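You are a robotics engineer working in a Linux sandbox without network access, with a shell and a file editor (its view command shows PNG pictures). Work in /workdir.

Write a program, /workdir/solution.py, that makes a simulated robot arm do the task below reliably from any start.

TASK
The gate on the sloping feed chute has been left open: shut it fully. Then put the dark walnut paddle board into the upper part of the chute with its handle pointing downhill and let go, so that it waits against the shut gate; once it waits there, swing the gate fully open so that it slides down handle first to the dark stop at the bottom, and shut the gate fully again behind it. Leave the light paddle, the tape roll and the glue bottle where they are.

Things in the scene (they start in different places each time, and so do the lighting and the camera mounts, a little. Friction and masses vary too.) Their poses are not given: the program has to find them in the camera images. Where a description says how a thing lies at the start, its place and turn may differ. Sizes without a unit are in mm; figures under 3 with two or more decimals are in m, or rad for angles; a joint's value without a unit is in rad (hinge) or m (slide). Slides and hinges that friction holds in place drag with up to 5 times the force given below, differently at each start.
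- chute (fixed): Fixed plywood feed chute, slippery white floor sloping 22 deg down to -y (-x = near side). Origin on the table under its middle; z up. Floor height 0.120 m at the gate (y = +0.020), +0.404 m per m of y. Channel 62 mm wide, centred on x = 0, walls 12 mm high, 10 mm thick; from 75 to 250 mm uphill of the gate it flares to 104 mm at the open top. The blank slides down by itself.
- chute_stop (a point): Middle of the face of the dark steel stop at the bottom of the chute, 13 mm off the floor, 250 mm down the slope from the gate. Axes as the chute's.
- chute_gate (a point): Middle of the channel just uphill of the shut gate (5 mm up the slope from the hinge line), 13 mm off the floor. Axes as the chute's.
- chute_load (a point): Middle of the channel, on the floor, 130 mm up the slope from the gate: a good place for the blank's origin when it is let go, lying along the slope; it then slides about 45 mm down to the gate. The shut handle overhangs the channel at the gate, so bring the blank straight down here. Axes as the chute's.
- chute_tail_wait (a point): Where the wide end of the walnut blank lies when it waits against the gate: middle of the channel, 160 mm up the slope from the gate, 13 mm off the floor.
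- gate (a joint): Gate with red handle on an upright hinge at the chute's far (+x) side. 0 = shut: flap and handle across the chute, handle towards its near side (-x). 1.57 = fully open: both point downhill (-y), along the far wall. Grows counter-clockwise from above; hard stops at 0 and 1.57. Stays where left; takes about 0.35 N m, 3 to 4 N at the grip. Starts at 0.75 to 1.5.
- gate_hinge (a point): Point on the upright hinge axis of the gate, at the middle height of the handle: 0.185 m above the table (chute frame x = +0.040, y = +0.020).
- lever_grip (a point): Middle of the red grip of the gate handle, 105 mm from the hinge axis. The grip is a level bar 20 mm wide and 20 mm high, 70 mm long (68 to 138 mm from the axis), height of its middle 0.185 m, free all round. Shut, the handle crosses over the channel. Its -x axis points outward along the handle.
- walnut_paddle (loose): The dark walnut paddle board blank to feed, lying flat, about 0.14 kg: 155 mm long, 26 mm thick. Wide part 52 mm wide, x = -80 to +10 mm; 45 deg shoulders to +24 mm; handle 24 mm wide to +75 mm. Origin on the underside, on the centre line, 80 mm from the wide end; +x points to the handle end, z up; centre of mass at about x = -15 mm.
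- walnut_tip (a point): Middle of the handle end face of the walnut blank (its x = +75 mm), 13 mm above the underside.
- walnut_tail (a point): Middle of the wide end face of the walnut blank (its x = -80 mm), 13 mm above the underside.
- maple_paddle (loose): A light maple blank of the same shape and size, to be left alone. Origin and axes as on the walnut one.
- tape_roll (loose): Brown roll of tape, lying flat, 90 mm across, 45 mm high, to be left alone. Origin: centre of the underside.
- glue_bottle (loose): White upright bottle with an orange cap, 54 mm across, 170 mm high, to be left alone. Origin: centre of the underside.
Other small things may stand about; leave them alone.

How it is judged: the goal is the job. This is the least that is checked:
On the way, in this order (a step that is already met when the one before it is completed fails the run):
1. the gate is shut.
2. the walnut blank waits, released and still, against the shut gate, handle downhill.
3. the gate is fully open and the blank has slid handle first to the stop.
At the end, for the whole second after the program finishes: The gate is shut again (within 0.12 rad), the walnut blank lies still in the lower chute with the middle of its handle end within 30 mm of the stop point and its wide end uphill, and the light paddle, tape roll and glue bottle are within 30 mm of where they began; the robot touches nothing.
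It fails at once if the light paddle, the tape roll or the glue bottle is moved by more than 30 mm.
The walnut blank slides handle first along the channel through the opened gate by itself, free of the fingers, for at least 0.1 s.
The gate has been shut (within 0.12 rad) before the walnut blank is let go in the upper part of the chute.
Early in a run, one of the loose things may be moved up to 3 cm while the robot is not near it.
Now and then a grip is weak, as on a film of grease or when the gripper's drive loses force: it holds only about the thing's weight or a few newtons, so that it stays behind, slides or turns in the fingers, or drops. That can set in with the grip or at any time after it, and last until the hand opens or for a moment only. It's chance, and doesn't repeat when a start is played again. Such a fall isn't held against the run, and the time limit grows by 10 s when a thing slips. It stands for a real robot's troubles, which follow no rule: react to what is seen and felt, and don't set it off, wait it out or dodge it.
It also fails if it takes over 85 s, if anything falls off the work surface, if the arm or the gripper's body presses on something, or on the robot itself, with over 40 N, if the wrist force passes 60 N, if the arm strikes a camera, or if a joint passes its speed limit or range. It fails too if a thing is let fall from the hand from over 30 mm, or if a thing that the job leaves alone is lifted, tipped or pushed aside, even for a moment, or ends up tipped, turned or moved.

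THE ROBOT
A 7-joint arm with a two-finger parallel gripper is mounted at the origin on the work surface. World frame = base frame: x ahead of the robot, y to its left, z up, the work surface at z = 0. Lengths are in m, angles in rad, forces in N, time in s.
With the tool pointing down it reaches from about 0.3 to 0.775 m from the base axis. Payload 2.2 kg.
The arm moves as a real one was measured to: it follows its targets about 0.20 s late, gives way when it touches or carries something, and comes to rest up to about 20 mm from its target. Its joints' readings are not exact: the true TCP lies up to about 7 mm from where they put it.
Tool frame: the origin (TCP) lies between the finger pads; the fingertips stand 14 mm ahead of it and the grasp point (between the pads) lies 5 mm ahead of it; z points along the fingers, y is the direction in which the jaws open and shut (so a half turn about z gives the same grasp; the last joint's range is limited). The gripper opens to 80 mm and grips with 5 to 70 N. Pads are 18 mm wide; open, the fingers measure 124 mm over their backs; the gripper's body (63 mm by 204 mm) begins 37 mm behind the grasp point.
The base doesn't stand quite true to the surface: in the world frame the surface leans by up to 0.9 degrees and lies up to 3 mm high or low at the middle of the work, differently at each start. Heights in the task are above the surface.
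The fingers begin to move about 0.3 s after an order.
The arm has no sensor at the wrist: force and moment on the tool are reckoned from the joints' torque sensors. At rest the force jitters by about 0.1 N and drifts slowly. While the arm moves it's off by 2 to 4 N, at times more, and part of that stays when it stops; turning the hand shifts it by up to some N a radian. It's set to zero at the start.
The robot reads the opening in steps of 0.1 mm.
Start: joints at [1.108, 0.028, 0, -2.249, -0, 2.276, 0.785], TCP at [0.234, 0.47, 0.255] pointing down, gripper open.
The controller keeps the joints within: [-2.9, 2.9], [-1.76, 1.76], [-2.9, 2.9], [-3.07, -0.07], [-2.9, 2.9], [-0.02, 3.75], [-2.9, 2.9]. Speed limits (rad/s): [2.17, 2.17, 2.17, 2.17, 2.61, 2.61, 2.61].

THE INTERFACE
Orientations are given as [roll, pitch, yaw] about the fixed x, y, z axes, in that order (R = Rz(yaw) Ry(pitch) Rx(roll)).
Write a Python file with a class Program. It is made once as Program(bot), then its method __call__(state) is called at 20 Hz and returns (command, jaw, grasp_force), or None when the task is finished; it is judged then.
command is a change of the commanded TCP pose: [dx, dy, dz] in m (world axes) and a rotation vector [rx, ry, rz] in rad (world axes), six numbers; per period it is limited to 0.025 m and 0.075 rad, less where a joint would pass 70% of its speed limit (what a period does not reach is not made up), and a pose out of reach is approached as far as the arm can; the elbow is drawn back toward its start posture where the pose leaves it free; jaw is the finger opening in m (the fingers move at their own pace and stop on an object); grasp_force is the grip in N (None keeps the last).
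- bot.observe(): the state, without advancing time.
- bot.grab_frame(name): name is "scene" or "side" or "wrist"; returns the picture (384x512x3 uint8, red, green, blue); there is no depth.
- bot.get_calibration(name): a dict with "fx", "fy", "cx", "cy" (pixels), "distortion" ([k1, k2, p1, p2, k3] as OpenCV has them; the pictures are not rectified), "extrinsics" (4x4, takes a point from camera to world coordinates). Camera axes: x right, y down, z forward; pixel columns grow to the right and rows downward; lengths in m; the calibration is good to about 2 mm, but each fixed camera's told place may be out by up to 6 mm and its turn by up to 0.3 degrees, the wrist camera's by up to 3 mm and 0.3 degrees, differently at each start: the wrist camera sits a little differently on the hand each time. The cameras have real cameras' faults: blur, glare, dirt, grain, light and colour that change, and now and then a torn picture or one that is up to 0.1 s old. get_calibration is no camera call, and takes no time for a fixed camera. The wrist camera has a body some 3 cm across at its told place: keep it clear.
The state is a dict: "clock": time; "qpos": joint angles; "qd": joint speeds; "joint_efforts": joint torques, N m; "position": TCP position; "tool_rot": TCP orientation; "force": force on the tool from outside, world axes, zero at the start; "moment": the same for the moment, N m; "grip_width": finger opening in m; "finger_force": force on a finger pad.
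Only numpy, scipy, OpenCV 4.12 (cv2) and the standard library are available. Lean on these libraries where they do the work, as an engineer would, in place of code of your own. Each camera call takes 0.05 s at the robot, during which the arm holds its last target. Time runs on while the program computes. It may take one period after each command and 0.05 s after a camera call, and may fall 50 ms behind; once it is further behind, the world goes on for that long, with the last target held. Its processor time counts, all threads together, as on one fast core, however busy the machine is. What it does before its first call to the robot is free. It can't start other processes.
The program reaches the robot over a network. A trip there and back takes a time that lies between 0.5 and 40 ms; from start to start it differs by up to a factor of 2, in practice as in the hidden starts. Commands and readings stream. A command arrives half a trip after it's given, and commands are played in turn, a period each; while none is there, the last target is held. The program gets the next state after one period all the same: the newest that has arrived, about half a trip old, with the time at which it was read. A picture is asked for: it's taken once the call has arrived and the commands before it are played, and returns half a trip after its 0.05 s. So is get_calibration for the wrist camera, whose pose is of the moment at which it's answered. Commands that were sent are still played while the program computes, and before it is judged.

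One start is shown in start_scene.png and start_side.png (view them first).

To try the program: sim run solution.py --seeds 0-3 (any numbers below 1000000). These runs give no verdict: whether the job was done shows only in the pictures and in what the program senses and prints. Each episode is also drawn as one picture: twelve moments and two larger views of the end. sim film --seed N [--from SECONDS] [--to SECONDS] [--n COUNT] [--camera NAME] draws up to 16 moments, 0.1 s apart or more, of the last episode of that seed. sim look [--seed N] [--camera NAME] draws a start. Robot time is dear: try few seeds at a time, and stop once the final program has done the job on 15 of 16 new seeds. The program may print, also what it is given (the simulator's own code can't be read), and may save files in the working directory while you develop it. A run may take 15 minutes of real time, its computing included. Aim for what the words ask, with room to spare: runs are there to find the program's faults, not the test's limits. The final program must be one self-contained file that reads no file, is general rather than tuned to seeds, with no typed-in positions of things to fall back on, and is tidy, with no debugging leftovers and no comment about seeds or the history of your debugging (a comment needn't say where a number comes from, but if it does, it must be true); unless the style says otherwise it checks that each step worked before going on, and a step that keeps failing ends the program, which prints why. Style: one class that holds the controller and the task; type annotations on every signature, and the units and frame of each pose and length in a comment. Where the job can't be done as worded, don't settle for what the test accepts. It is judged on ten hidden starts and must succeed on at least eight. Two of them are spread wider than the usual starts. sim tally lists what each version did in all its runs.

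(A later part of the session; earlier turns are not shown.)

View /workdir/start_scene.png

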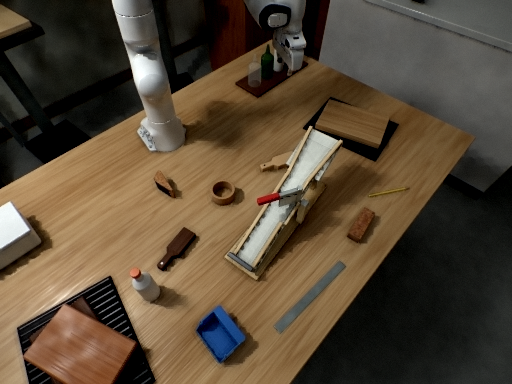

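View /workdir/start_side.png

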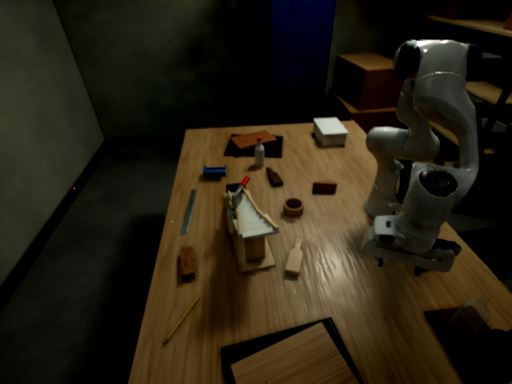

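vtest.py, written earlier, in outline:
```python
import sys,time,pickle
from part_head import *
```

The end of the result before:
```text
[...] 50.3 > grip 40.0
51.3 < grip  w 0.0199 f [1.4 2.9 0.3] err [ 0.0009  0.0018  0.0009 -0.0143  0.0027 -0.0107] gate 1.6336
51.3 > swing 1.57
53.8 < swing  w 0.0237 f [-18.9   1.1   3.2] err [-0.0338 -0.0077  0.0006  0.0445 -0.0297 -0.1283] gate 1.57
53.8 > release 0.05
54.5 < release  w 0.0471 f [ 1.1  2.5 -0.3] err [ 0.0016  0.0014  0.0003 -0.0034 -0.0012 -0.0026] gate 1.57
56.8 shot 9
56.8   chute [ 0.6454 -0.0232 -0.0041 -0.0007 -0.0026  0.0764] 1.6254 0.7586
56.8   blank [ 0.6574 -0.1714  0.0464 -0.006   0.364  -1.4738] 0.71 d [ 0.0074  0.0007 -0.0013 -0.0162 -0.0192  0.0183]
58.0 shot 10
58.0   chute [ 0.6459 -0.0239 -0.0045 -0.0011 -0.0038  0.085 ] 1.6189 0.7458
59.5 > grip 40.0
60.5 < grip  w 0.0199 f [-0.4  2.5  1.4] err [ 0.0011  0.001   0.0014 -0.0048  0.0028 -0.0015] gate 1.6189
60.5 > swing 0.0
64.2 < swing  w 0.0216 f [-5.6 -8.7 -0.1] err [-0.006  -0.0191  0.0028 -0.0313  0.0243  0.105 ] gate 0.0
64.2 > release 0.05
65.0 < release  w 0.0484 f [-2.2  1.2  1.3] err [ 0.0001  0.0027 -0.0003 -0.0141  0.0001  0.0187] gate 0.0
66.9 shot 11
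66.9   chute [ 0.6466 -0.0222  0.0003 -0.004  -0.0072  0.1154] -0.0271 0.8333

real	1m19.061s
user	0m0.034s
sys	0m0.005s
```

View /workdir/pics/film_8_1.png

```bash
cd /workdir; cat > shots.py <<'E'
from vtest import *
import glob
f=sys.argv[1] if sys.argv[1]!='last' else sorted(glob.glob('runs/*.pkl'))[-1]
L=pickle.load(open(f,'rb')); idx=[int(a) for a in sys.argv[2:]] or range(len(L['shots']))
out=[]
for i in idx:
    t,im,c,tool,j=L['shots'][i]; shot=make_shot(im,c,tool,j)
    v=im.copy(); v[np.isnan(shot['red'])]=v[np.isnan(shot['red'])]*.8; cv2.putText(v,'%d %.1f'%(i,t),(5,20),0,.6,(0,0,255),2); out.append(v)
while len(out)%4: out.append(0*out[0])
cv2.imwrite('m1.png',np.vstack([np.hstack(out[i:i+4]) for i in range(0,len(out),4)])[...,::-1])
E
python3 shots.py last
cat > tr.py <<'E'
from vtest import *
import glob
f=sys.argv[1] if sys.argv[1]!='last' else sorted(glob.glob('runs/*.pkl'))[-1]
L=pickle.load(open(f,'rb')); a,b,n=float(sys.argv[2]),float(sys.argv[3]),int(sys.argv[4])
Li=np.linalg.inv(lever_frame(L['chute'],0))
for st,g,tr,j in L['states'][::n]:
    if a<=st['clock']<=b:
        p=np.r_[st['position'],st['tool_rot']]; e=p-g; e[3:]=wrap(e[3:]); x,y,z=apply(Li,p[:3])
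        print('%.2f'%st['clock'],p[:3].round(4),'e',(e*1000).round(0),'tr',(tr*1000).round(0),'f',np.round(st['force'],1),'w %.4f ff %.0f ang %.3f r %.4f qd %.3f'%(st['grip_width'],st['finger_force'],np.arctan2(y,x),np.hypot(x,y),abs(st['qd']).max()))
E
python3 tr.py last 7 16 3;  python3 tr.py last 21.8 28 3; python3 tr.py last 31.5 36 2
```

View /workdir/m1.png

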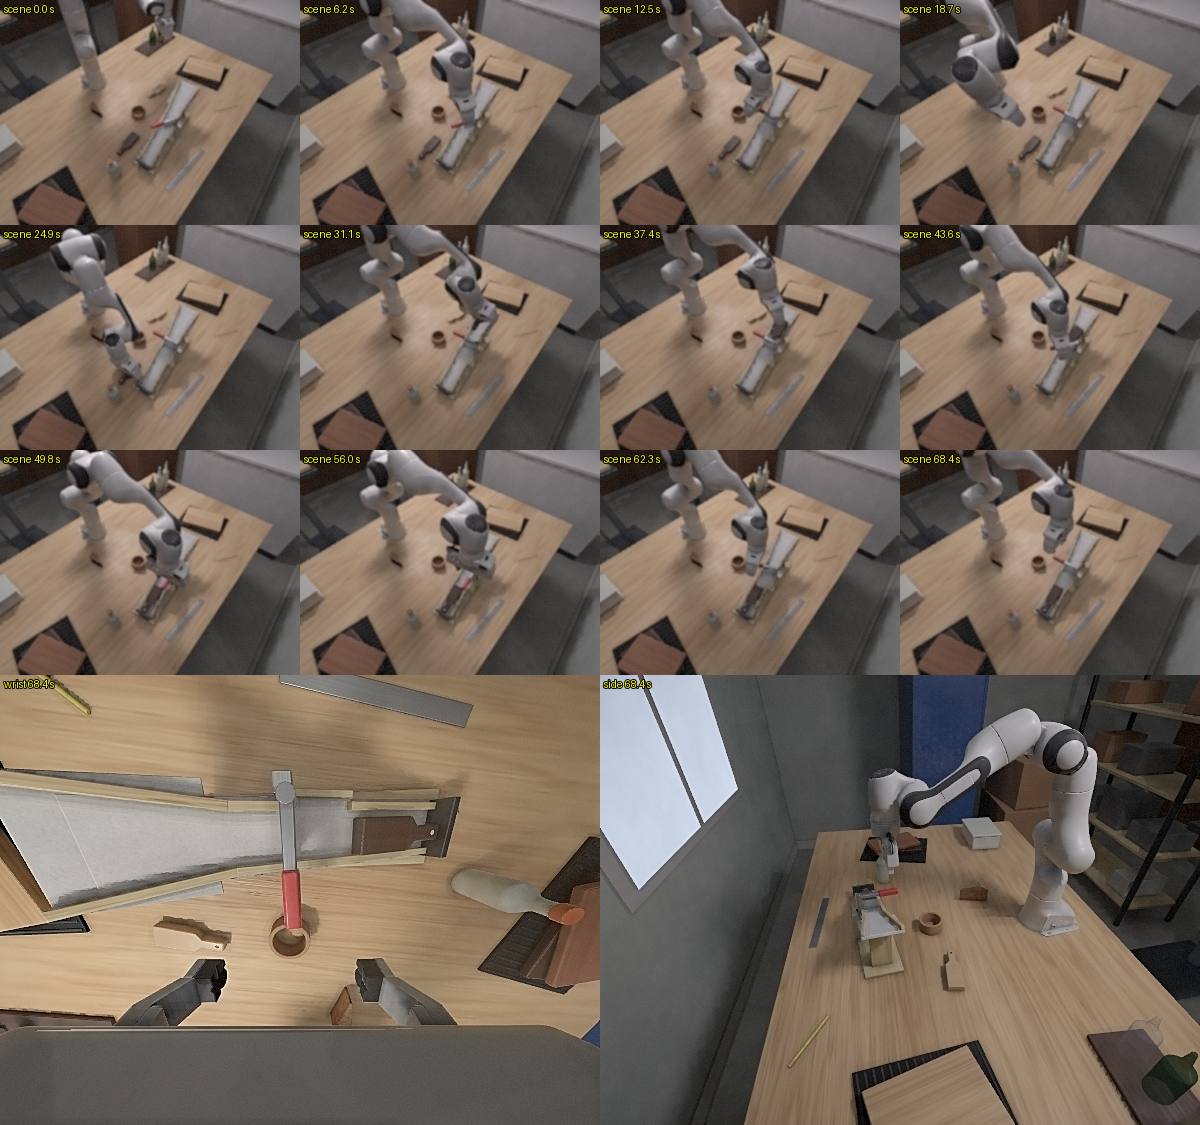

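```text
7.10 [ 0.6398 -0.0822  0.3002] e [  5.   1.   1.   2. -10.   7.] tr [ 7. -4.  5.  2.  8. 15.] f [2.  1.4 0.1] w 0.0800 ff 0 ang 0.999 r 0.0952 qd 0.065
7.47 [ 0.6399 -0.0825  0.3001] e [  5.   1.  11.   2. -10.  10.] tr [ 6. -4.  5.  1. 10. 13.] f [0.3 0.8 0.3] w 0.0800 ff 0 ang 1.002 r 0.0954 qd 0.018
7.62 [ 0.6398 -0.0827  0.2988] e [ 5.  1. 29.  3. -8. 13.] tr [ 5. -4.  4.  1. 11. 12.] f [0.4 1.7 0. ] w 0.0800 ff 0 ang 1.001 r 0.0957 qd 0.045
7.77 [ 0.6382 -0.0834  0.2892] e [ 4.  2. 43. 14. -3. 14.] tr [ 5. -4.  4.  1. 11. 12.] f [0.9 1.4 2.6] w 0.0707 ff 0 ang 0.989 r 0.0970 qd 0.152
7.92 [ 0.6374 -0.0848  0.269 ] e [ 4.  2. 46. 18.  0. 13.] tr [ 5. -4.  4.  0. 11. 12.] f [-0.4 -0.3  0.4] w 0.0608 ff 0 ang 0.987 r 0.0986 qd 0.321
8.07 [ 0.6367 -0.0863  0.2434] e [ 4.  1. 39. 20.  3. 12.] tr [ 5. -4.  4. -1. 11. 11.] f [-0.4  2.   1.3] w 0.0600 ff 0 ang 0.985 r 0.1002 qd 0.348
8.22 [ 0.6359 -0.0874  0.2194] e [ 3.  0. 26. 21.  6. 11.] tr [ 5. -4.  4. -2. 11. 11.] f [ 0.4  1.9 -3.1] w 0.0600 ff 0 ang 0.980 r 0.1017 qd 0.290
8.37 [ 0.6352 -0.0882  0.2019] e [ 3. -0.  9. 21.  7. 10.] tr [ 4. -4.  3. -5.  9.  9.] f [-0.8  0.1  1.1] w 0.0600 ff 0 ang 0.977 r 0.1027 qd 0.177
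8.52 [ 0.6351 -0.0885  0.1943] e [ 3. -1.  1. 20.  6. 10.] tr [  4.  -4.   3. -11.   8.   6.] f [0.  1.2 0.2] w 0.0600 ff 0 ang 0.977 r 0.1030 qd 0.071
8.67 [ 0.636  -0.0886  0.1937] e [ 3. -1.  1. 14.  3. 10.] tr [  4.  -4.   3. -11.   8.   6.] f [-0.5  0.8  0.7] w 0.0600 ff 0 ang 0.985 r 0.1027 qd 0.057
8.82 [ 0.6364 -0.0887  0.1934] e [ 4. -1.  0. 11.  1. 12.] tr [  4.  -4.   3. -11.   8.   6.] f [-0.3  1.5  0.6] w 0.0600 ff 0 ang 0.989 r 0.1026 qd 0.032
8.97 [ 0.6365 -0.0887  0.1932] e [ 4. -1.  0. 11.  1. 13.] tr [  4.  -4.   3. -11.   8.   6.] f [-0.9  1.5  0.5] w 0.0552 ff 0 ang 0.990 r 0.1026 qd 0.032
9.12 [ 0.6365 -0.0888  0.1931] e [ 4. -1.  0. 11.  1. 14.] tr [  4.  -4.   3. -11.   8.   6.] f [-0.4  0.7  0.6] w 0.0409 ff 0 ang 0.990 r 0.1027 qd 0.029
9.27 [ 0.6362 -0.0887  0.193 ] e [ 4. -1. -0. 12.  1. 15.] tr [  4.  -4.   3. -11.   8.   6.] f [-10.2   3.6   7.2] w 0.0261 ff 5 ang 0.987 r 0.1027 qd 0.052
9.42 [ 0.6342 -0.0878  0.1931] e [ 2.  0.  0. 13.  2. 19.] tr [  4.  -4.   3. -11.   8.   6.] f [-2.7  2.   2. ] w 0.0199 ff 40 ang 0.966 r 0.1028 qd 0.024
9.57 [ 0.6342 -0.0877  0.1931] e [ 2.  0.  0. 13.  1. 19.] tr [  4.  -4.   3. -11.   8.   6.] f [-2.2  1.6  2.5] w 0.0199 ff 40 ang 0.966 r 0.1027 qd 0.026
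9.72 [ 0.6342 -0.0877  0.193 ] e [ 6. -2. -0. 13.  1. 64.] tr [  4.  -4.   3. -11.   8.   6.] f [-2.   1.7  2.7] w 0.0199 ff 40 ang 0.965 r 0.1027 qd 0.023
9.87 [ 0.6342 -0.0877  0.193 ] e [ 15.  -9.   0.  13.   2. 166.] tr [  4.  -4.   3. -11.   8.   6.] f [-2.1 -0.2  1.2] w 0.0200 ff 40 ang 0.965 r 0.1028 qd 0.141
10.02 [ 0.6318 -0.0865  0.193 ] e [ 23. -17.   0.  13.   2. 257.] tr [  4.  -4.   3. -11.   8.   6.] f [-1.8  0.9  3.7] w 0.0201 ff 41 ang 0.940 r 0.1029 qd 0.543
10.17 [ 0.623  -0.081   0.1931] e [ 23. -22.   0.  16.   6. 292.] tr [  4.  -4.   3. -11.   8.   6.] f [-2.6 -1.4  3.1] w 0.0201 ff 42 ang 0.839 r 0.1029 qd 0.866
10.32 [ 0.6122 -0.0725  0.1932] e [ 20. -25.   0.  17.  12. 301.] tr [  4.  -4.   3. -11.   8.   6.] f [-6.  -2.5  3.7] w 0.0201 ff 41 ang 0.705 r 0.1031 qd 0.970
10.47 [ 0.602  -0.0618  0.1933] e [ 15. -27.   1.  16.  18. 302.] tr [  4.  -4.   3. -11.   8.   6.] f [-5.7 -1.6  2.6] w 0.0201 ff 41 ang 0.561 r 0.1034 qd 1.019
10.62 [ 0.5933 -0.0499  0.1933] e [ 10. -26.   1.  14.  23. 275.] tr [  4.  -4.   3. -11.   8.   6.] f [-7.5 -4.   3.7] w 0.0201 ff 41 ang 0.419 r 0.1037 qd 1.055
10.77 [ 0.5866 -0.0378  0.1934] e [  5. -21.   1.  11.  27. 214.] tr [  4.  -4.   3. -11.   8.   6.] f [-9.4 -3.2  3.5] w 0.0201 ff 41 ang 0.286 r 0.1042 qd 0.907
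10.92 [ 0.5826 -0.028   0.1934] e [  1. -15.   1.   9.  30. 148.] tr [  4.  -4.   3. -11.   8.   6.] f [-8.6 -2.2  1.2] w 0.0201 ff 41 ang 0.185 r 0.1046 qd 0.624
11.07 [ 0.5806 -0.0217  0.1934] e [ -0. -11.   1.   7.  30. 108.] tr [  4.  -4.   3. -11.   8.   6.] f [-7.6 -2.4  2.6] w 0.0201 ff 41 ang 0.122 r 0.1049 qd 0.355
11.22 [ 0.5797 -0.0185  0.1935] e [ -1. -10.   1.   6.  31.  96.] tr [  4.  -4.   3. -11.   8.   6.] f [-9.2 -3.4  2.4] w 0.0201 ff 41 ang 0.090 r 0.1050 qd 0.207
11.37 [ 0.5791 -0.016   0.1934] e [ -1. -10.   1.   6.  32.  94.] tr [  4.  -4.   3. -11.   8.   6.] f [-6.9 -1.4  3.3] w 0.0201 ff 41 ang 0.066 r 0.1051 qd 0.184
11.52 [ 0.5787 -0.0138  0.1934] e [ -2. -10.   1.   5.  32.  93.] tr [  4.  -4.   3. -11.   8.   6.] f [-7.8 -1.8  3. ] w 0.0201 ff 41 ang 0.044 r 0.1052 qd 0.177
11.67 [ 0.5782 -0.0113  0.1934] e [ -2. -10.   1.   5.  32.  92.] tr [  4.  -4.   3. -11.   8.   6.] f [-9.6 -3.1  2.2] w 0.0201 ff 41 ang 0.020 r 0.1053 qd 0.181
11.82 [ 0.5778 -0.0091  0.1934] e [ -3. -10.   1.   4.  33.  92.] tr [  4.  -4.   3. -11.   8.   6.] f [-10.5  -2.5   2.5] w 0.0203 ff 41 ang -0.001 r 0.1054 qd 0.181
11.97 [ 0.5775 -0.0066  0.1934] e [ -3. -10.   1.   3.  33.  91.] tr [  4.  -4.   3. -11.   8.   6.] f [-9.3 -2.5  4.4] w 0.0203 ff 41 ang -0.025 r 0.1055 qd 0.198
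12.12 [ 0.5775 -0.0064  0.1934] e [ -3. -12.   1.  -0.  33.  95.] tr [  4.  -4.   3. -11.   8.   6.] f [-7.9 -3.9  1.9] w 0.0204 ff 42 ang -0.027 r 0.1054 qd 0.128
12.27 [ 0.5777 -0.0063  0.1933] e [ -3. -14.   1.  -4.  32. 100.] tr [  4.  -4.   3. -11.   8.   6.] f [-7.7 -3.9  2. ] w 0.0207 ff 43 ang -0.027 r 0.1053 qd 0.144
12.42 [ 0.5779 -0.0062  0.1933] e [ -3. -16.   1.  -7.  31. 104.] tr [  4.  -4.   3. -11.   8.   6.] f [-7.3 -5.4  1.9] w 0.0209 ff 43 ang -0.029 r 0.1051 qd 0.155
12.57 [ 0.578  -0.0061  0.1933] e [ -3. -19.   1. -11.  30. 107.] tr [  4.  -4.   3. -11.   8.   6.] f [-6.9 -4.9  2. ] w 0.0212 ff 45 ang -0.030 r 0.1049 qd 0.144
12.72 [ 0.5782 -0.006   0.1933] e [ -3. -21.   1. -14.  29. 110.] tr [  4.  -4.   3. -11.   8.   6.] f [-6.4 -6.2  0.1] w 0.0215 ff 45 ang -0.030 r 0.1047 qd 0.164
12.87 [ 0.5784 -0.0059  0.1932] e [ -3. -23.   1. -16.  28. 112.] tr [  4.  -4.   3. -11.   8.   6.] f [-6.1 -6.4  0.5] w 0.0219 ff 47 ang -0.031 r 0.1046 qd 0.154
13.02 [ 0.5786 -0.0057  0.1932] e [0. 0. 0. 0. 0. 0.] tr [  4.  -4.   3. -11.   8.   6.] f [ -5.4 -10.4   0.1] w 0.0222 ff 48 ang -0.032 r 0.1044 qd 0.146
13.17 [ 0.5787 -0.0061  0.1932] e [ 0. -0. -0. -4. -1. -8.] tr [  4.  -4.   3. -11.   8.   6.] f [-6.3 -1.9  0.1] w 0.0223 ff 48 ang -0.029 r 0.1043 qd 0.179
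13.32 [ 0.5787 -0.0061  0.1932] e [ 0. -0. -0. -5. -0. 16.] tr [  4.  -4.   3. -11.   8.   6.] f [-4.8  0.5  0.6] w 0.0220 ff 41 ang -0.029 r 0.1043 qd 0.029
13.47 [ 0.5787 -0.0061  0.1932] e [ 0. -0. -0. -5. -0. 17.] tr [  4.  -4.   3. -11.   8.   6.] f [-1.9  1.8  0.8] w 0.0233 ff 0 ang -0.029 r 0.1043 qd 0.016
13.62 [ 0.5787 -0.0059  0.1931] e [ 0. -0. -0. -5. -0. 15.] tr [  4.  -4.   3. -11.   8.   6.] f [-2.3  1.4  0.2] w 0.0360 ff 0 ang -0.031 r 0.1043 qd 0.018
13.77 [ 0.5786 -0.0055  0.1931] e [ 0.  0. -2. -4. -0. 14.] tr [  4.  -4.   3. -11.   8.   5.] f [-1.7  2.1 -0.7] w 0.0486 ff 0 ang -0.034 r 0.1042 qd 0.019
13.92 [ 0.5787 -0.0054  0.1931] e [  0.   0. -18.  -3.  -0.  13.] tr [  4.  -4.   3. -10.   8.   3.] f [-2.2  2.4 -1.4] w 0.0499 ff 0 ang -0.035 r 0.1042 qd 0.016
14.07 [ 0.5801 -0.0054  0.1961] e [  2.   0. -27.  -3.   1.  11.] tr [  4.  -4.   3. -10.   8.   2.] f [-3.8  1.3 -0.9] w 0.0500 ff 0 ang -0.034 r 0.1028 qd 0.157
14.22 [ 0.5826 -0.0054  0.2079] e [  4.   0. -32.  -1.   1.  10.] tr [  3.  -4.   3. -10.   8.   1.] f [-1.   1.8 -0.6] w 0.0500 ff 0 ang -0.032 r 0.1002 qd 0.194
14.37 [ 0.5833 -0.0053  0.2217] e [  5.   0. -51.   0.   0.   9.] tr [  3.  -4.   4. -10.   8.   1.] f [-4.3  2.  -1.2] w 0.0500 ff 0 ang -0.032 r 0.0994 qd 0.256
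14.52 [ 0.5836 -0.0051  0.2434] e [  5.   1. -54.   1.   4.   8.] tr [  3.  -4.   4. -10.   8.   1.] f [-3.6  1.7 -0.9] w 0.0547 ff 0 ang -0.033 r 0.0989 qd 0.453
14.67 [ 0.5843 -0.0048  0.2753] e [  5.   2. -25.   1.   5. -14.] tr [  3.  -4.   4. -10.   7.   0.] f [-2.8  0.7  0.2] w 0.0690 ff 0 ang -0.033 r 0.0980 qd 0.423
14.82 [ 0.5835 -0.0048  0.2981] e [  3.   4.  -2.  -7.   8. -95.] tr [  2.  -4.   5. -10.   8.  -0.] f [-2.6  1.3  1.7] w 0.0793 ff 0 ang -0.033 r 0.0986 qd 0.136
14.97 [ 0.5832 -0.0052  0.3025] e [   2.    5.    2.  -14.   13. -132.] tr [  2.  -4.   5. -11.   8.  -0.] f [-2.9 -0.   0.4] w 0.0800 ff 0 ang -0.029 r 0.0989 qd 0.410
15.12 [ 0.5831 -0.0081  0.3023] e [  2.   3.   2. -13.  16. -72.] tr [  2.  -4.   4. -10.   7.   2.] f [-4.  -1.3  1.3] w 0.0800 ff 0 ang -0.000 r 0.0992 qd 0.446
15.27 [ 0.5831 -0.0111  0.3023] e [  2.  -0.   2. -11.  16. -33.] tr [ 1. -4.  4. -7.  3. 11.] f [-2.7  2.1 -2.1] w 0.0800 ff 0 ang 0.029 r 0.0997 qd 0.166
15.42 [ 0.583  -0.0118  0.3022] e [  2.  -1.   2. -11.  17. -16.] tr [ 1. -4.  3. -5.  0. 16.] f [-1.8  0.7 -0. ] w 0.0800 ff 0 ang 0.036 r 0.0999 qd 0.093
15.57 [ 0.5827 -0.0114  0.3014] e [  2.  -1.   1. -10.  17.  -5.] tr [ 1. -4.  3. -5.  0. 16.] f [-2.3  0.4 -1.3] w 0.0800 ff 0 ang 0.032 r 0.1001 qd 0.043
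15.93 [ 0.5825 -0.0113  0.3007] e [  2.   1.   0. -10.  18.  -9.] tr [ 0. -4.  3. -3. -3. 17.] f [-4.3  1.  -1.4] w 0.0800 ff 0 ang 0.030 r 0.1003 qd 0.003
22.30 [ 0.5373 -0.2318  0.1362] e [-2. -3. -1.  7. -8.  2.] tr [  4.  -5.   4. -24.   6.  10.] f [0.9 2.5 0.5] w 0.0800 ff 0 ang 0.899 r 0.2761 qd 0.002
22.45 [ 0.5381 -0.231   0.1365] e [ -2.  -8.  -0.   6. -10.  -5.] tr [  4.  -5.   4. -26.   8.   9.] f [-0.   1.8  0.1] w 0.0800 ff 0 ang 0.900 r 0.2751 qd 0.032
22.60 [ 0.5408 -0.2272  0.1372] e [  0.  -5.   3.   1. -10.   1.] tr [  4.  -5.   4. -26.   9.   7.] f [-0.2  3.9  0.7] w 0.0800 ff 0 ang 0.901 r 0.2704 qd 0.062
22.75 [ 0.5429 -0.2238  0.1376] e [  2.  -2.  15.  -3. -10.   7.] tr [  4.  -5.   4. -25.  11.   6.] f [2.7 2.7 0. ] w 0.0800 ff 0 ang 0.902 r 0.2663 qd 0.026
22.90 [ 0.5427 -0.2232  0.1355] e [ 2. -1. 32. -6. -8.  7.] tr [  3.  -5.   3. -25.  12.   5.] f [2.4 2.7 2.1] w 0.0800 ff 0 ang 0.900 r 0.2660 qd 0.125
23.05 [ 0.5412 -0.2225  0.1244] e [ 1. -0. 41. -6. -5.  6.] tr [  3.  -5.   3. -25.  12.   5.] f [0.5 4.1 1.4] w 0.0800 ff 0 ang 0.893 r 0.2662 qd 0.238
23.20 [ 0.5399 -0.2212  0.1052] e [-1.  1. 40. -3. -3.  4.] tr [  3.  -5.   3. -25.  12.   5.] f [3.7 3.3 1. ] w 0.0800 ff 0 ang 0.886 r 0.2658 qd 0.309
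23.35 [ 0.5377 -0.2194  0.0835] e [-3.  3. 30.  0. -2.  3.] tr [  4.  -5.   3. -25.  12.   5.] f [1.8 2.2 0.9] w 0.0800 ff 0 ang 0.875 r 0.2656 qd 0.298
23.50 [ 0.5354 -0.2182  0.0652] e [-5.  4. 14.  3. -2.  0.] tr [  4.  -5.   2. -25.  12.   5.] f [0.7 3.7 0.3] w 0.0800 ff 0 ang 0.864 r 0.2658 qd 0.235
23.65 [ 0.5355 -0.2184  0.0546] e [-5.  4.  4.  3. -3. -3.] tr [  6.  -6.   1. -26.  13.   5.] f [1.7 2.5 0.4] w 0.0800 ff 0 ang 0.865 r 0.2660 qd 0.120
23.80 [ 0.5374 -0.2196  0.0521] e [-3.  2.  1.  1. -3. -4.] tr [  7.  -7.   0. -26.  14.   6.] f [ 1.8  1.5 -0.3] w 0.0800 ff 0 ang 0.873 r 0.2659 qd 0.055
23.95 [ 0.5398 -0.2209  0.0528] e [-1.  1.  2. -3. -2. -5.] tr [  7.  -8.  -0. -26.  15.   8.] f [ 1.9  3.1 -0.6] w 0.0800 ff 0 ang 0.883 r 0.2657 qd 0.032
24.10 [ 0.541  -0.2216  0.0531] e [ 0.  0.  8. -5. -2. -6.] tr [  7.  -8.  -1. -25.  15.   9.] f [-0.2  1.2 -0.9] w 0.0800 ff 0 ang 0.889 r 0.2656 qd 0.020
24.25 [ 0.5411 -0.2217  0.0512] e [ 1.  0. 14. -4. -4. -7.] tr [  7.  -8.  -1. -24.  16.  10.] f [-0.   2.6  1.8] w 0.0800 ff 0 ang 0.889 r 0.2656 qd 0.058
24.40 [ 0.5406 -0.2215  0.0455] e [ 0.  1. 17. -2. -4. -7.] tr [  7.  -8.  -1. -23.  16.  11.] f [ 0.6  3.7 -0.7] w 0.0800 ff 0 ang 0.887 r 0.2657 qd 0.121
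24.55 [ 0.54   -0.2213  0.0367] e [-1.  1. 13. -1. -4. -6.] tr [  7.  -8.  -2. -23.  17.  12.] f [ 2.4  1.7 -0.2] w 0.0800 ff 0 ang 0.884 r 0.2659 qd 0.156
24.70 [ 0.5397 -0.2214  0.0278] e [-1.  1.  5.  1. -3. -5.] tr [  7.  -8.  -2. -23.  18.  13.] f [0.8 3.9 0.8] w 0.0800 ff 0 ang 0.883 r 0.2662 qd 0.133
24.85 [ 0.5401 -0.2216  0.0251] e [-1.  0.  2.  0. -3. -3.] tr [  8.  -8.  -3. -23.  19.  14.] f [-4.2  3.8  8.7] w 0.0801 ff 4 ang 0.885 r 0.2661 qd 0.012
25.00 [ 0.5401 -0.2215  0.0251] e [-0.  1.  2.  0. -3. -2.] tr [  8.  -8.  -4. -23.  20.  15.] f [-4.4  4.7  7.8] w 0.0801 ff 4 ang 0.885 r 0.2661 qd 0.018
25.15 [ 0.5402 -0.2214  0.0251] e [-0.  1.  2.  0. -2.  1.] tr [  8.  -9.  -4. -24.  20.  15.] f [-4.2  5.2  8.1] w 0.0801 ff 4 ang 0.885 r 0.2659 qd 0.017
25.30 [ 0.5402 -0.2213  0.0251] e [-0.  1.  2.  1. -2.  3.] tr [  8.  -9.  -5. -24.  21.  15.] f [-4.2  6.1  8.8] w 0.0801 ff 4 ang 0.884 r 0.2658 qd 0.015
25.45 [ 0.5402 -0.2212  0.0251] e [-0.  1.  2.  1. -1.  5.] tr [  8.  -9.  -6. -24.  21.  13.] f [-4.4  6.1  8.7] w 0.0801 ff 4 ang 0.884 r 0.2658 qd 0.014
25.60 [ 0.5402 -0.2211  0.0251] e [-0.  1.  2.  1. -1.  6.] tr [  8.  -9.  -6. -24.  22.  12.] f [-4.2  6.5  8.5] w 0.0801 ff 4 ang 0.884 r 0.2657 qd 0.010
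25.75 [ 0.5402 -0.221   0.0251] e [-0.  1.  2.  1. -1.  7.] tr [  8. -10.  -7. -24.  22.  10.] f [-3.6  6.7  8.7] w 0.0801 ff 4 ang 0.884 r 0.2656 qd 0.006
25.90 [ 0.5401 -0.221   0.0251] e [-0.  1.  2.  1. -1.  8.] tr [  8. -10.  -8. -25.  22.   7.] f [-4.4  7.5  9.1] w 0.0801 ff 4 ang 0.884 r 0.2657 qd 0.007
26.05 [ 0.5401 -0.221   0.025 ] e [-0.  1.  2.  1. -1.  8.] tr [  9. -10.  -8. -25.  23.   5.] f [-3.7  7.   9.4] w 0.0801 ff 4 ang 0.884 r 0.2656 qd 0.013
26.20 [ 0.5401 -0.2211  0.025 ] e [-0.  1.  2.  1. -1.  7.] tr [  9. -10.  -8. -25.  23.   5.] f [-4.   7.4  9. ] w 0.0801 ff 4 ang 0.884 r 0.2657 qd 0.019
26.35 [ 0.5401 -0.2211  0.025 ] e [-0.  1.  2.  2. -1.  6.] tr [  9. -10.  -8. -25.  23.   5.] f [-3.3  7.1  8.7] w 0.0801 ff 4 ang 0.884 r 0.2657 qd 0.016
26.50 [ 0.5396 -0.2217  0.0245] e [-1.  0.  2.  3. -0.  6.] tr [  9. -10.  -8. -25.  23.   5.] f [-5.3  5.6  6.8] w 0.0753 ff 4 ang 0.883 r 0.2665 qd 0.032
26.65 [ 0.5381 -0.224   0.0233] e [-2. -2.  1.  4.  0.  6.] tr [  9. -10.  -8. -25.  23.   5.] f [-0.7  2.3  5.4] w 0.0611 ff 2 ang 0.883 r 0.2692 qd 0.043
26.80 [ 0.5396 -0.2252  0.0229] e [-1. -3.  0.  0.  4.  7.] tr [  9. -10.  -8. -25.  23.   5.] f [-0.7  1.8  6.3] w 0.0537 ff 49 ang 0.890 r 0.2695 qd 0.026
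26.95 [ 0.5404 -0.2254  0.0229] e [-0. -3. -1. -1.  5.  9.] tr [  9. -10.  -8. -25.  22.   4.] f [-1.2  2.6  4.6] w 0.0537 ff 49 ang 0.893 r 0.2692 qd 0.009
27.10 [ 0.5405 -0.2254  0.0229] e [-0. -3. -8. -1.  5. 10.] tr [  9.  -9.  -8. -25.  21.   2.] f [-0.7  2.2  4.2] w 0.0537 ff 49 ang 0.894 r 0.2691 qd 0.004
27.25 [ 0.5407 -0.2253  0.023 ] e [  0.  -3. -19.  -1.   6.  10.] tr [  9.  -9.  -8. -25.  20.   1.] f [ 0.5  1.4 -1. ] w 0.0537 ff 49 ang 0.894 r 0.2689 qd 0.007
27.40 [ 0.5423 -0.2248  0.0239] e [  2.  -3. -26.  -4.   5.   9.] tr [  9.  -8.  -7. -25.  19.  -0.] f [ 0.8  3.6 -3. ] w 0.0537 ff 49 ang 0.898 r 0.2677 qd 0.031
27.55 [ 0.5453 -0.2249  0.0274] e [  5.  -3. -23. -10.   7.   7.] tr [  8.  -8.  -4. -23.  18.  -2.] f [ 0.7  2.3 -2. ] w 0.0537 ff 49 ang 0.908 r 0.2662 qd 0.062
27.70 [ 0.5481 -0.2257  0.0333] e [  8.  -4. -19. -18.  11.   5.] tr [  6.  -7.   1. -18.  15.  -4.] f [ 2.7  2.4 -0.4] w 0.0537 ff 49 ang 0.919 r 0.2654 qd 0.069
27.85 [ 0.5492 -0.226   0.0384] e [  9.  -4. -31. -19.  10.   3.] tr [  4.  -6.   4. -15.  13.  -4.] f [ 1.6  3.4 -2.1] w 0.0537 ff 49 ang 0.923 r 0.2651 qd 0.108
28.00 [ 0.5501 -0.2261  0.047 ] e [  9.  -4. -55. -15.   6.   2.] tr [  4.  -6.   4. -14.  13.  -4.] f [ 2.   1.1 -1.1] w 0.0537 ff 49 ang 0.926 r 0.2647 qd 0.214
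31.50 [0.6288 0.1071 0.2307] e [  2.  -2.  -2.  19.  -1. -14.] tr [  4.  -2.   6. -27.   2.   6.] f [ 1.  -0.6 -2.2] w 0.0537 ff 49 ang -1.212 r 0.1170 qd 0.052
31.60 [0.6295 0.108  0.2312] e [  2.  -1.  -1.  14.  -2. -10.] tr [  4.  -2.   6. -27.   2.   6.] f [-0.7  1.6 -1.3] w 0.0537 ff 49 ang -1.221 r 0.1175 qd 0.047
31.70 [0.6299 0.1086 0.2314] e [ 3. -0. -1. 10. -3. -8.] tr [  4.  -2.   6. -27.   2.   6.] f [-0.1  2.4 -2.5] w 0.0537 ff 49 ang -1.226 r 0.1178 qd 0.021
32.02 [0.6301 0.1086 0.2313] e [ 3. -0.  0.  9. -1. -7.] tr [  4.  -2.   6. -29.   2.   7.] f [-0.1  2.8 -2.7] w 0.0537 ff 49 ang -1.227 r 0.1177 qd 0.004
32.12 [0.6301 0.1086 0.2313] e [  2.  -0.   5.  10.   4. -10.] tr [  3.  -2.   6. -30.   3.   8.] f [-0.2  2.4 -2.9] w 0.0537 ff 49 ang -1.227 r 0.1177 qd 0.019
32.22 [0.6302 0.1087 0.2312] e [  2.   0.  10.  10.   9. -12.] tr [  3.  -2.   6. -31.   3.   9.] f [-0.4  1.7 -2.1] w 0.0537 ff 49 ang -1.228 r 0.1178 qd 0.074
32.32 [0.6296 0.1088 0.2299] e [  0.   1.  15.   8.  12. -13.] tr [  3.  -2.   6. -32.   3.   9.] f [ 0.4  2.  -1.3] w 0.0537 ff 49 ang -1.224 r 0.1181 qd 0.125
32.42 [0.6286 0.1088 0.227 ] e [ -1.   1.  17.   7.  13. -12.] tr [  3.  -2.   6. -32.   4.  10.] f [ 0.4  2.8 -0.2] w 0.0537 ff 49 ang -1.216 r 0.1186 qd 0.154
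32.52 [0.6279 0.1088 0.2222] e [ -2.   1.  15.   5.  11. -10.] tr [  3.  -2.   5. -32.   4.  10.] f [ 0.3  1.5 -0.8] w 0.0537 ff 49 ang -1.211 r 0.1190 qd 0.160
32.62 [0.6277 0.1088 0.2165] e [-2.  1. 10.  4.  7. -6.] tr [  3.  -2.   5. -32.   4.  10.] f [0.3 1.3 0.1] w 0.0537 ff 49 ang -1.210 r 0.1191 qd 0.140
32.72 [0.6279 0.1087 0.2112] e [-2.  1.  5.  3.  3. -4.] tr [  3.  -2.   4. -33.   3.  11.] f [0.4 1.5 0.5] w 0.0537 ff 49 ang -1.211 r 0.1190 qd 0.092
32.82 [0.6281 0.1085 0.2076] e [-2.  1.  1.  4.  2. -2.] tr [  4.  -2.   4. -34.   3.  11.] f [ 1.5  3.1 -4.1] w 0.0537 ff 49 ang -1.211 r 0.1187 qd 0.046
32.92 [0.6282 0.1084 0.206 ] e [-2.  0.  1.  3.  1. -1.] tr [  4.  -2.   4. -34.   3.  11.] f [ 2.3  1.2 -2.3] w 0.0537 ff 49 ang -1.211 r 0.1185 qd 0.023
33.02 [0.6284 0.1082 0.2059] e [-2.  0.  3.  2.  1. -1.] tr [  4.  -2.   4. -34.   3.  11.] f [ 1.1  0.9 -1.2] w 0.0537 ff 49 ang -1.212 r 0.1183 qd 0.017
33.12 [0.6285 0.1082 0.2058] e [-1.  0.  4.  1.  1. -0.] tr [  4.  -2.   4. -34.   3.  11.] f [ 0.6  0.7 -1.9] w 0.0537 ff 49 ang -1.213 r 0.1182 qd 0.017
33.22 [0.6287 0.1081 0.2049] e [-1.  0.  5.  0.  1.  0.] tr [  4.  -2.   4. -34.   3.  11.] f [ 0.6  1.  -0.8] w 0.0537 ff 49 ang -1.214 r 0.1181 qd 0.023
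33.32 [0.6288 0.108  0.2034] e [-1.  0.  6. -0.  0.  0.] tr [  4.  -2.   4. -34.   3.  11.] f [ 1.2  1.2 -1.1] w 0.0537 ff 49 ang -1.214 r 0.1179 qd 0.034
33.42 [0.6289 0.1078 0.2015] e [-1. -0.  6.  0.  0.  0.] tr [  4.  -2.   4. -34.   3.  11.] f [ 1.2  1.1 -3.3] w 0.0537 ff 49 ang -1.214 r 0.1178 qd 0.038
33.52 [0.629  0.1077 0.1994] e [-1. -0.  5.  0. -0.  0.] tr [  4.  -2.   4. -34.   3.  11.] f [-0.   2.2 -2. ] w 0.0537 ff 49 ang -1.214 r 0.1176 qd 0.036
33.62 [0.6292 0.1075 0.1975] e [-1. -0.  5.  0. -1. -0.] tr [  4.  -2.   4. -34.   3.  11.] f [ 0.5  1.9 -1.8] w 0.0537 ff 49 ang -1.214 r 0.1174 qd 0.042
33.72 [0.6297 0.1072 0.1961] e [-0. -1.  6. -2. -0. -0.] tr [  4.  -2.   4. -34.   3.  11.] f [ 2.5  1.8 -1.8] w 0.0537 ff 49 ang -1.217 r 0.1169 qd 0.039
33.82 [0.63   0.107  0.1949] e [-0. -1.  6. -3. -0. -0.] tr [  4.  -2.   4. -34.   3.  11.] f [ 1.7  2.3 -2. ] w 0.0537 ff 50 ang -1.219 r 0.1166 qd 0.035
33.92 [0.6303 0.1068 0.1937] e [ 0. -1.  7. -4. -0. -0.] tr [  4.  -2.   4. -34.   3.  11.] f [ 1.3  1.9 -1.4] w 0.0537 ff 50 ang -1.220 r 0.1162 qd 0.036
34.02 [0.6306 0.1065 0.1923] e [ 1. -1.  7. -5.  0. -0.] tr [  4.  -2.   4. -34.   3.  11.] f [ 4.3  0.7 -1.5] w 0.0537 ff 50 ang -1.222 r 0.1159 qd 0.039
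34.12 [0.6309 0.1063 0.1909] e [ 1. -2.  8. -6.  0. -1.] tr [  4.  -2.   4. -34.   3.  11.] f [ 3.9  2.  -0.7] w 0.0537 ff 51 ang -1.223 r 0.1156 qd 0.040
34.22 [0.6312 0.1061 0.1895] e [ 1. -2.  8. -8.  0. -1.] tr [  4.  -2.   4. -34.   3.  11.] f [3.5 2.3 0.2] w 0.0537 ff 51 ang -1.225 r 0.1153 qd 0.039
34.32 [0.6315 0.106  0.1881] e [ 2. -2.  8. -9.  1. -1.] tr [  4.  -2.   4. -34.   3.  11.] f [3.2 0.5 0.8] w 0.0537 ff 52 ang -1.226 r 0.1150 qd 0.048
34.42 [0.6319 0.1059 0.1871] e [  2.  -2.   9. -11.   1.  -1.] tr [  4.  -2.   4. -34.   3.  11.] f [2.4 2.1 1.2] w 0.0537 ff 52 ang -1.229 r 0.1148 qd 0.033
34.52 [0.6322 0.1057 0.1863] e [  2.  -2.  10. -12.   1.  -1.] tr [  4.  -2.   4. -34.   3.  11.] f [3.9 0.7 1.3] w 0.0537 ff 52 ang -1.231 r 0.1145 qd 0.032
34.62 [0.6326 0.1056 0.1855] e [0. 0. 0. 0. 0. 0.] tr [  4.  -2.   4. -34.   3.  11.] f [4.2 1.7 2.9] w 0.0537 ff 52 ang -1.233 r 0.1142 qd 0.036
34.72 [0.633  0.1054 0.1847] e [ 0. -0. -1. -2.  1.  0.] tr [  4.  -2.   4. -34.   3.  11.] f [4.  1.5 0.7] w 0.0537 ff 53 ang -1.236 r 0.1139 qd 0.042
34.82 [0.6334 0.1052 0.1848] e [ 1. -0. -1. -4.  1. -1.] tr [  4.  -2.   4. -34.   3.  11.] f [ 2.5  1.  -1.5] w 0.0537 ff 50 ang -1.238 r 0.1135 qd 0.002
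34.92 [0.6334 0.1052 0.1847] e [ 1. -0. -1. -4.  1. -1.] tr [  4.  -2.   4. -34.   3.  11.] f [ 2.6  1.2 -1.4] w 0.0537 ff 50 ang -1.238 r 0.1136 qd 0.003
35.02 [0.6334 0.1052 0.1847] e [ 1. -0. -1. -4.  1. -1.] tr [  4.  -2.   4. -34.   3.  11.] f [ 2.6  0.9 -1.1] w 0.0537 ff 50 ang -1.238 r 0.1136 qd 0.001
35.12 [0.6349 0.1049 0.1859] e [  2.  -1.   0. -10.   2.  -1.] tr [  4.  -2.   4. -34.   3.  11.] f [6.2 3.8 1. ] w 0.0585 ff 2 ang -1.249 r 0.1126 qd 0.059
35.22 [0.6374 0.1047 0.1883] e [  5.  -1.  -3. -17.   3.  -0.] tr [  3.  -2.   3. -31.   3.  11.] f [4.5 2.2 1.4] w 0.0649 ff 1 ang -1.269 r 0.1113 qd 0.020
35.32 [0.6378 0.1047 0.1887] e [  5.  -1. -15. -18.   3.   0.] tr [  2.  -2.   3. -29.   2.  11.] f [4.9 1.9 0.3] w 0.0658 ff 2 ang -1.272 r 0.1112 qd 0.006
35.42 [0.638  0.1047 0.1893] e [  5.  -1. -25. -19.   3.   0.] tr [  2.  -2.   3. -29.   2.  11.] f [ 1.   0.8 -0.9] w 0.0660 ff 1 ang -1.273 r 0.1111 qd 0.024
35.52 [0.6378 0.1051 0.1925] e [  5.  -1. -25. -21.   2.   3.] tr [  2.  -2.   3. -28.   2.  11.] f [ 2.3  1.2 -2. ] w 0.0660 ff 0 ang -1.274 r 0.1115 qd 0.106
35.62 [0.6375 0.1061 0.2001] e [  5.   0. -31. -24.   1.  10.] tr [  2.  -2.   4. -26.   2.  11.] f [ 2.4  1.2 -1. ] w 0.0660 ff 0 ang -1.275 r 0.1125 qd 0.161
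35.72 [0.637  0.107  0.2087] e [  4.   1. -43. -28.   1.  17.] tr [  2.  -2.   4. -26.   2.  10.] f [-0.2  2.2  0.9] w 0.0660 ff 0 ang -1.275 r 0.1134 qd 0.162
35.82 [0.6364 0.1075 0.2188] e [  4.   2. -56. -29.  -3.  19.] tr [  2.  -2.   4. -25.   2.  10.] f [ 1.6  2.7 -2.1] w 0.0660 ff 0 ang -1.272 r 0.1141 qd 0.265
35.92 [0.6366 0.1079 0.2344] e [  4.   2. -58. -29.  -9.  19.] tr [  1.  -2.   4. -25.   2.  10.] f [1.4 0.8 0.4] w 0.0707 ff 0 ang -1.275 r 0.1143 qd 0.384
```

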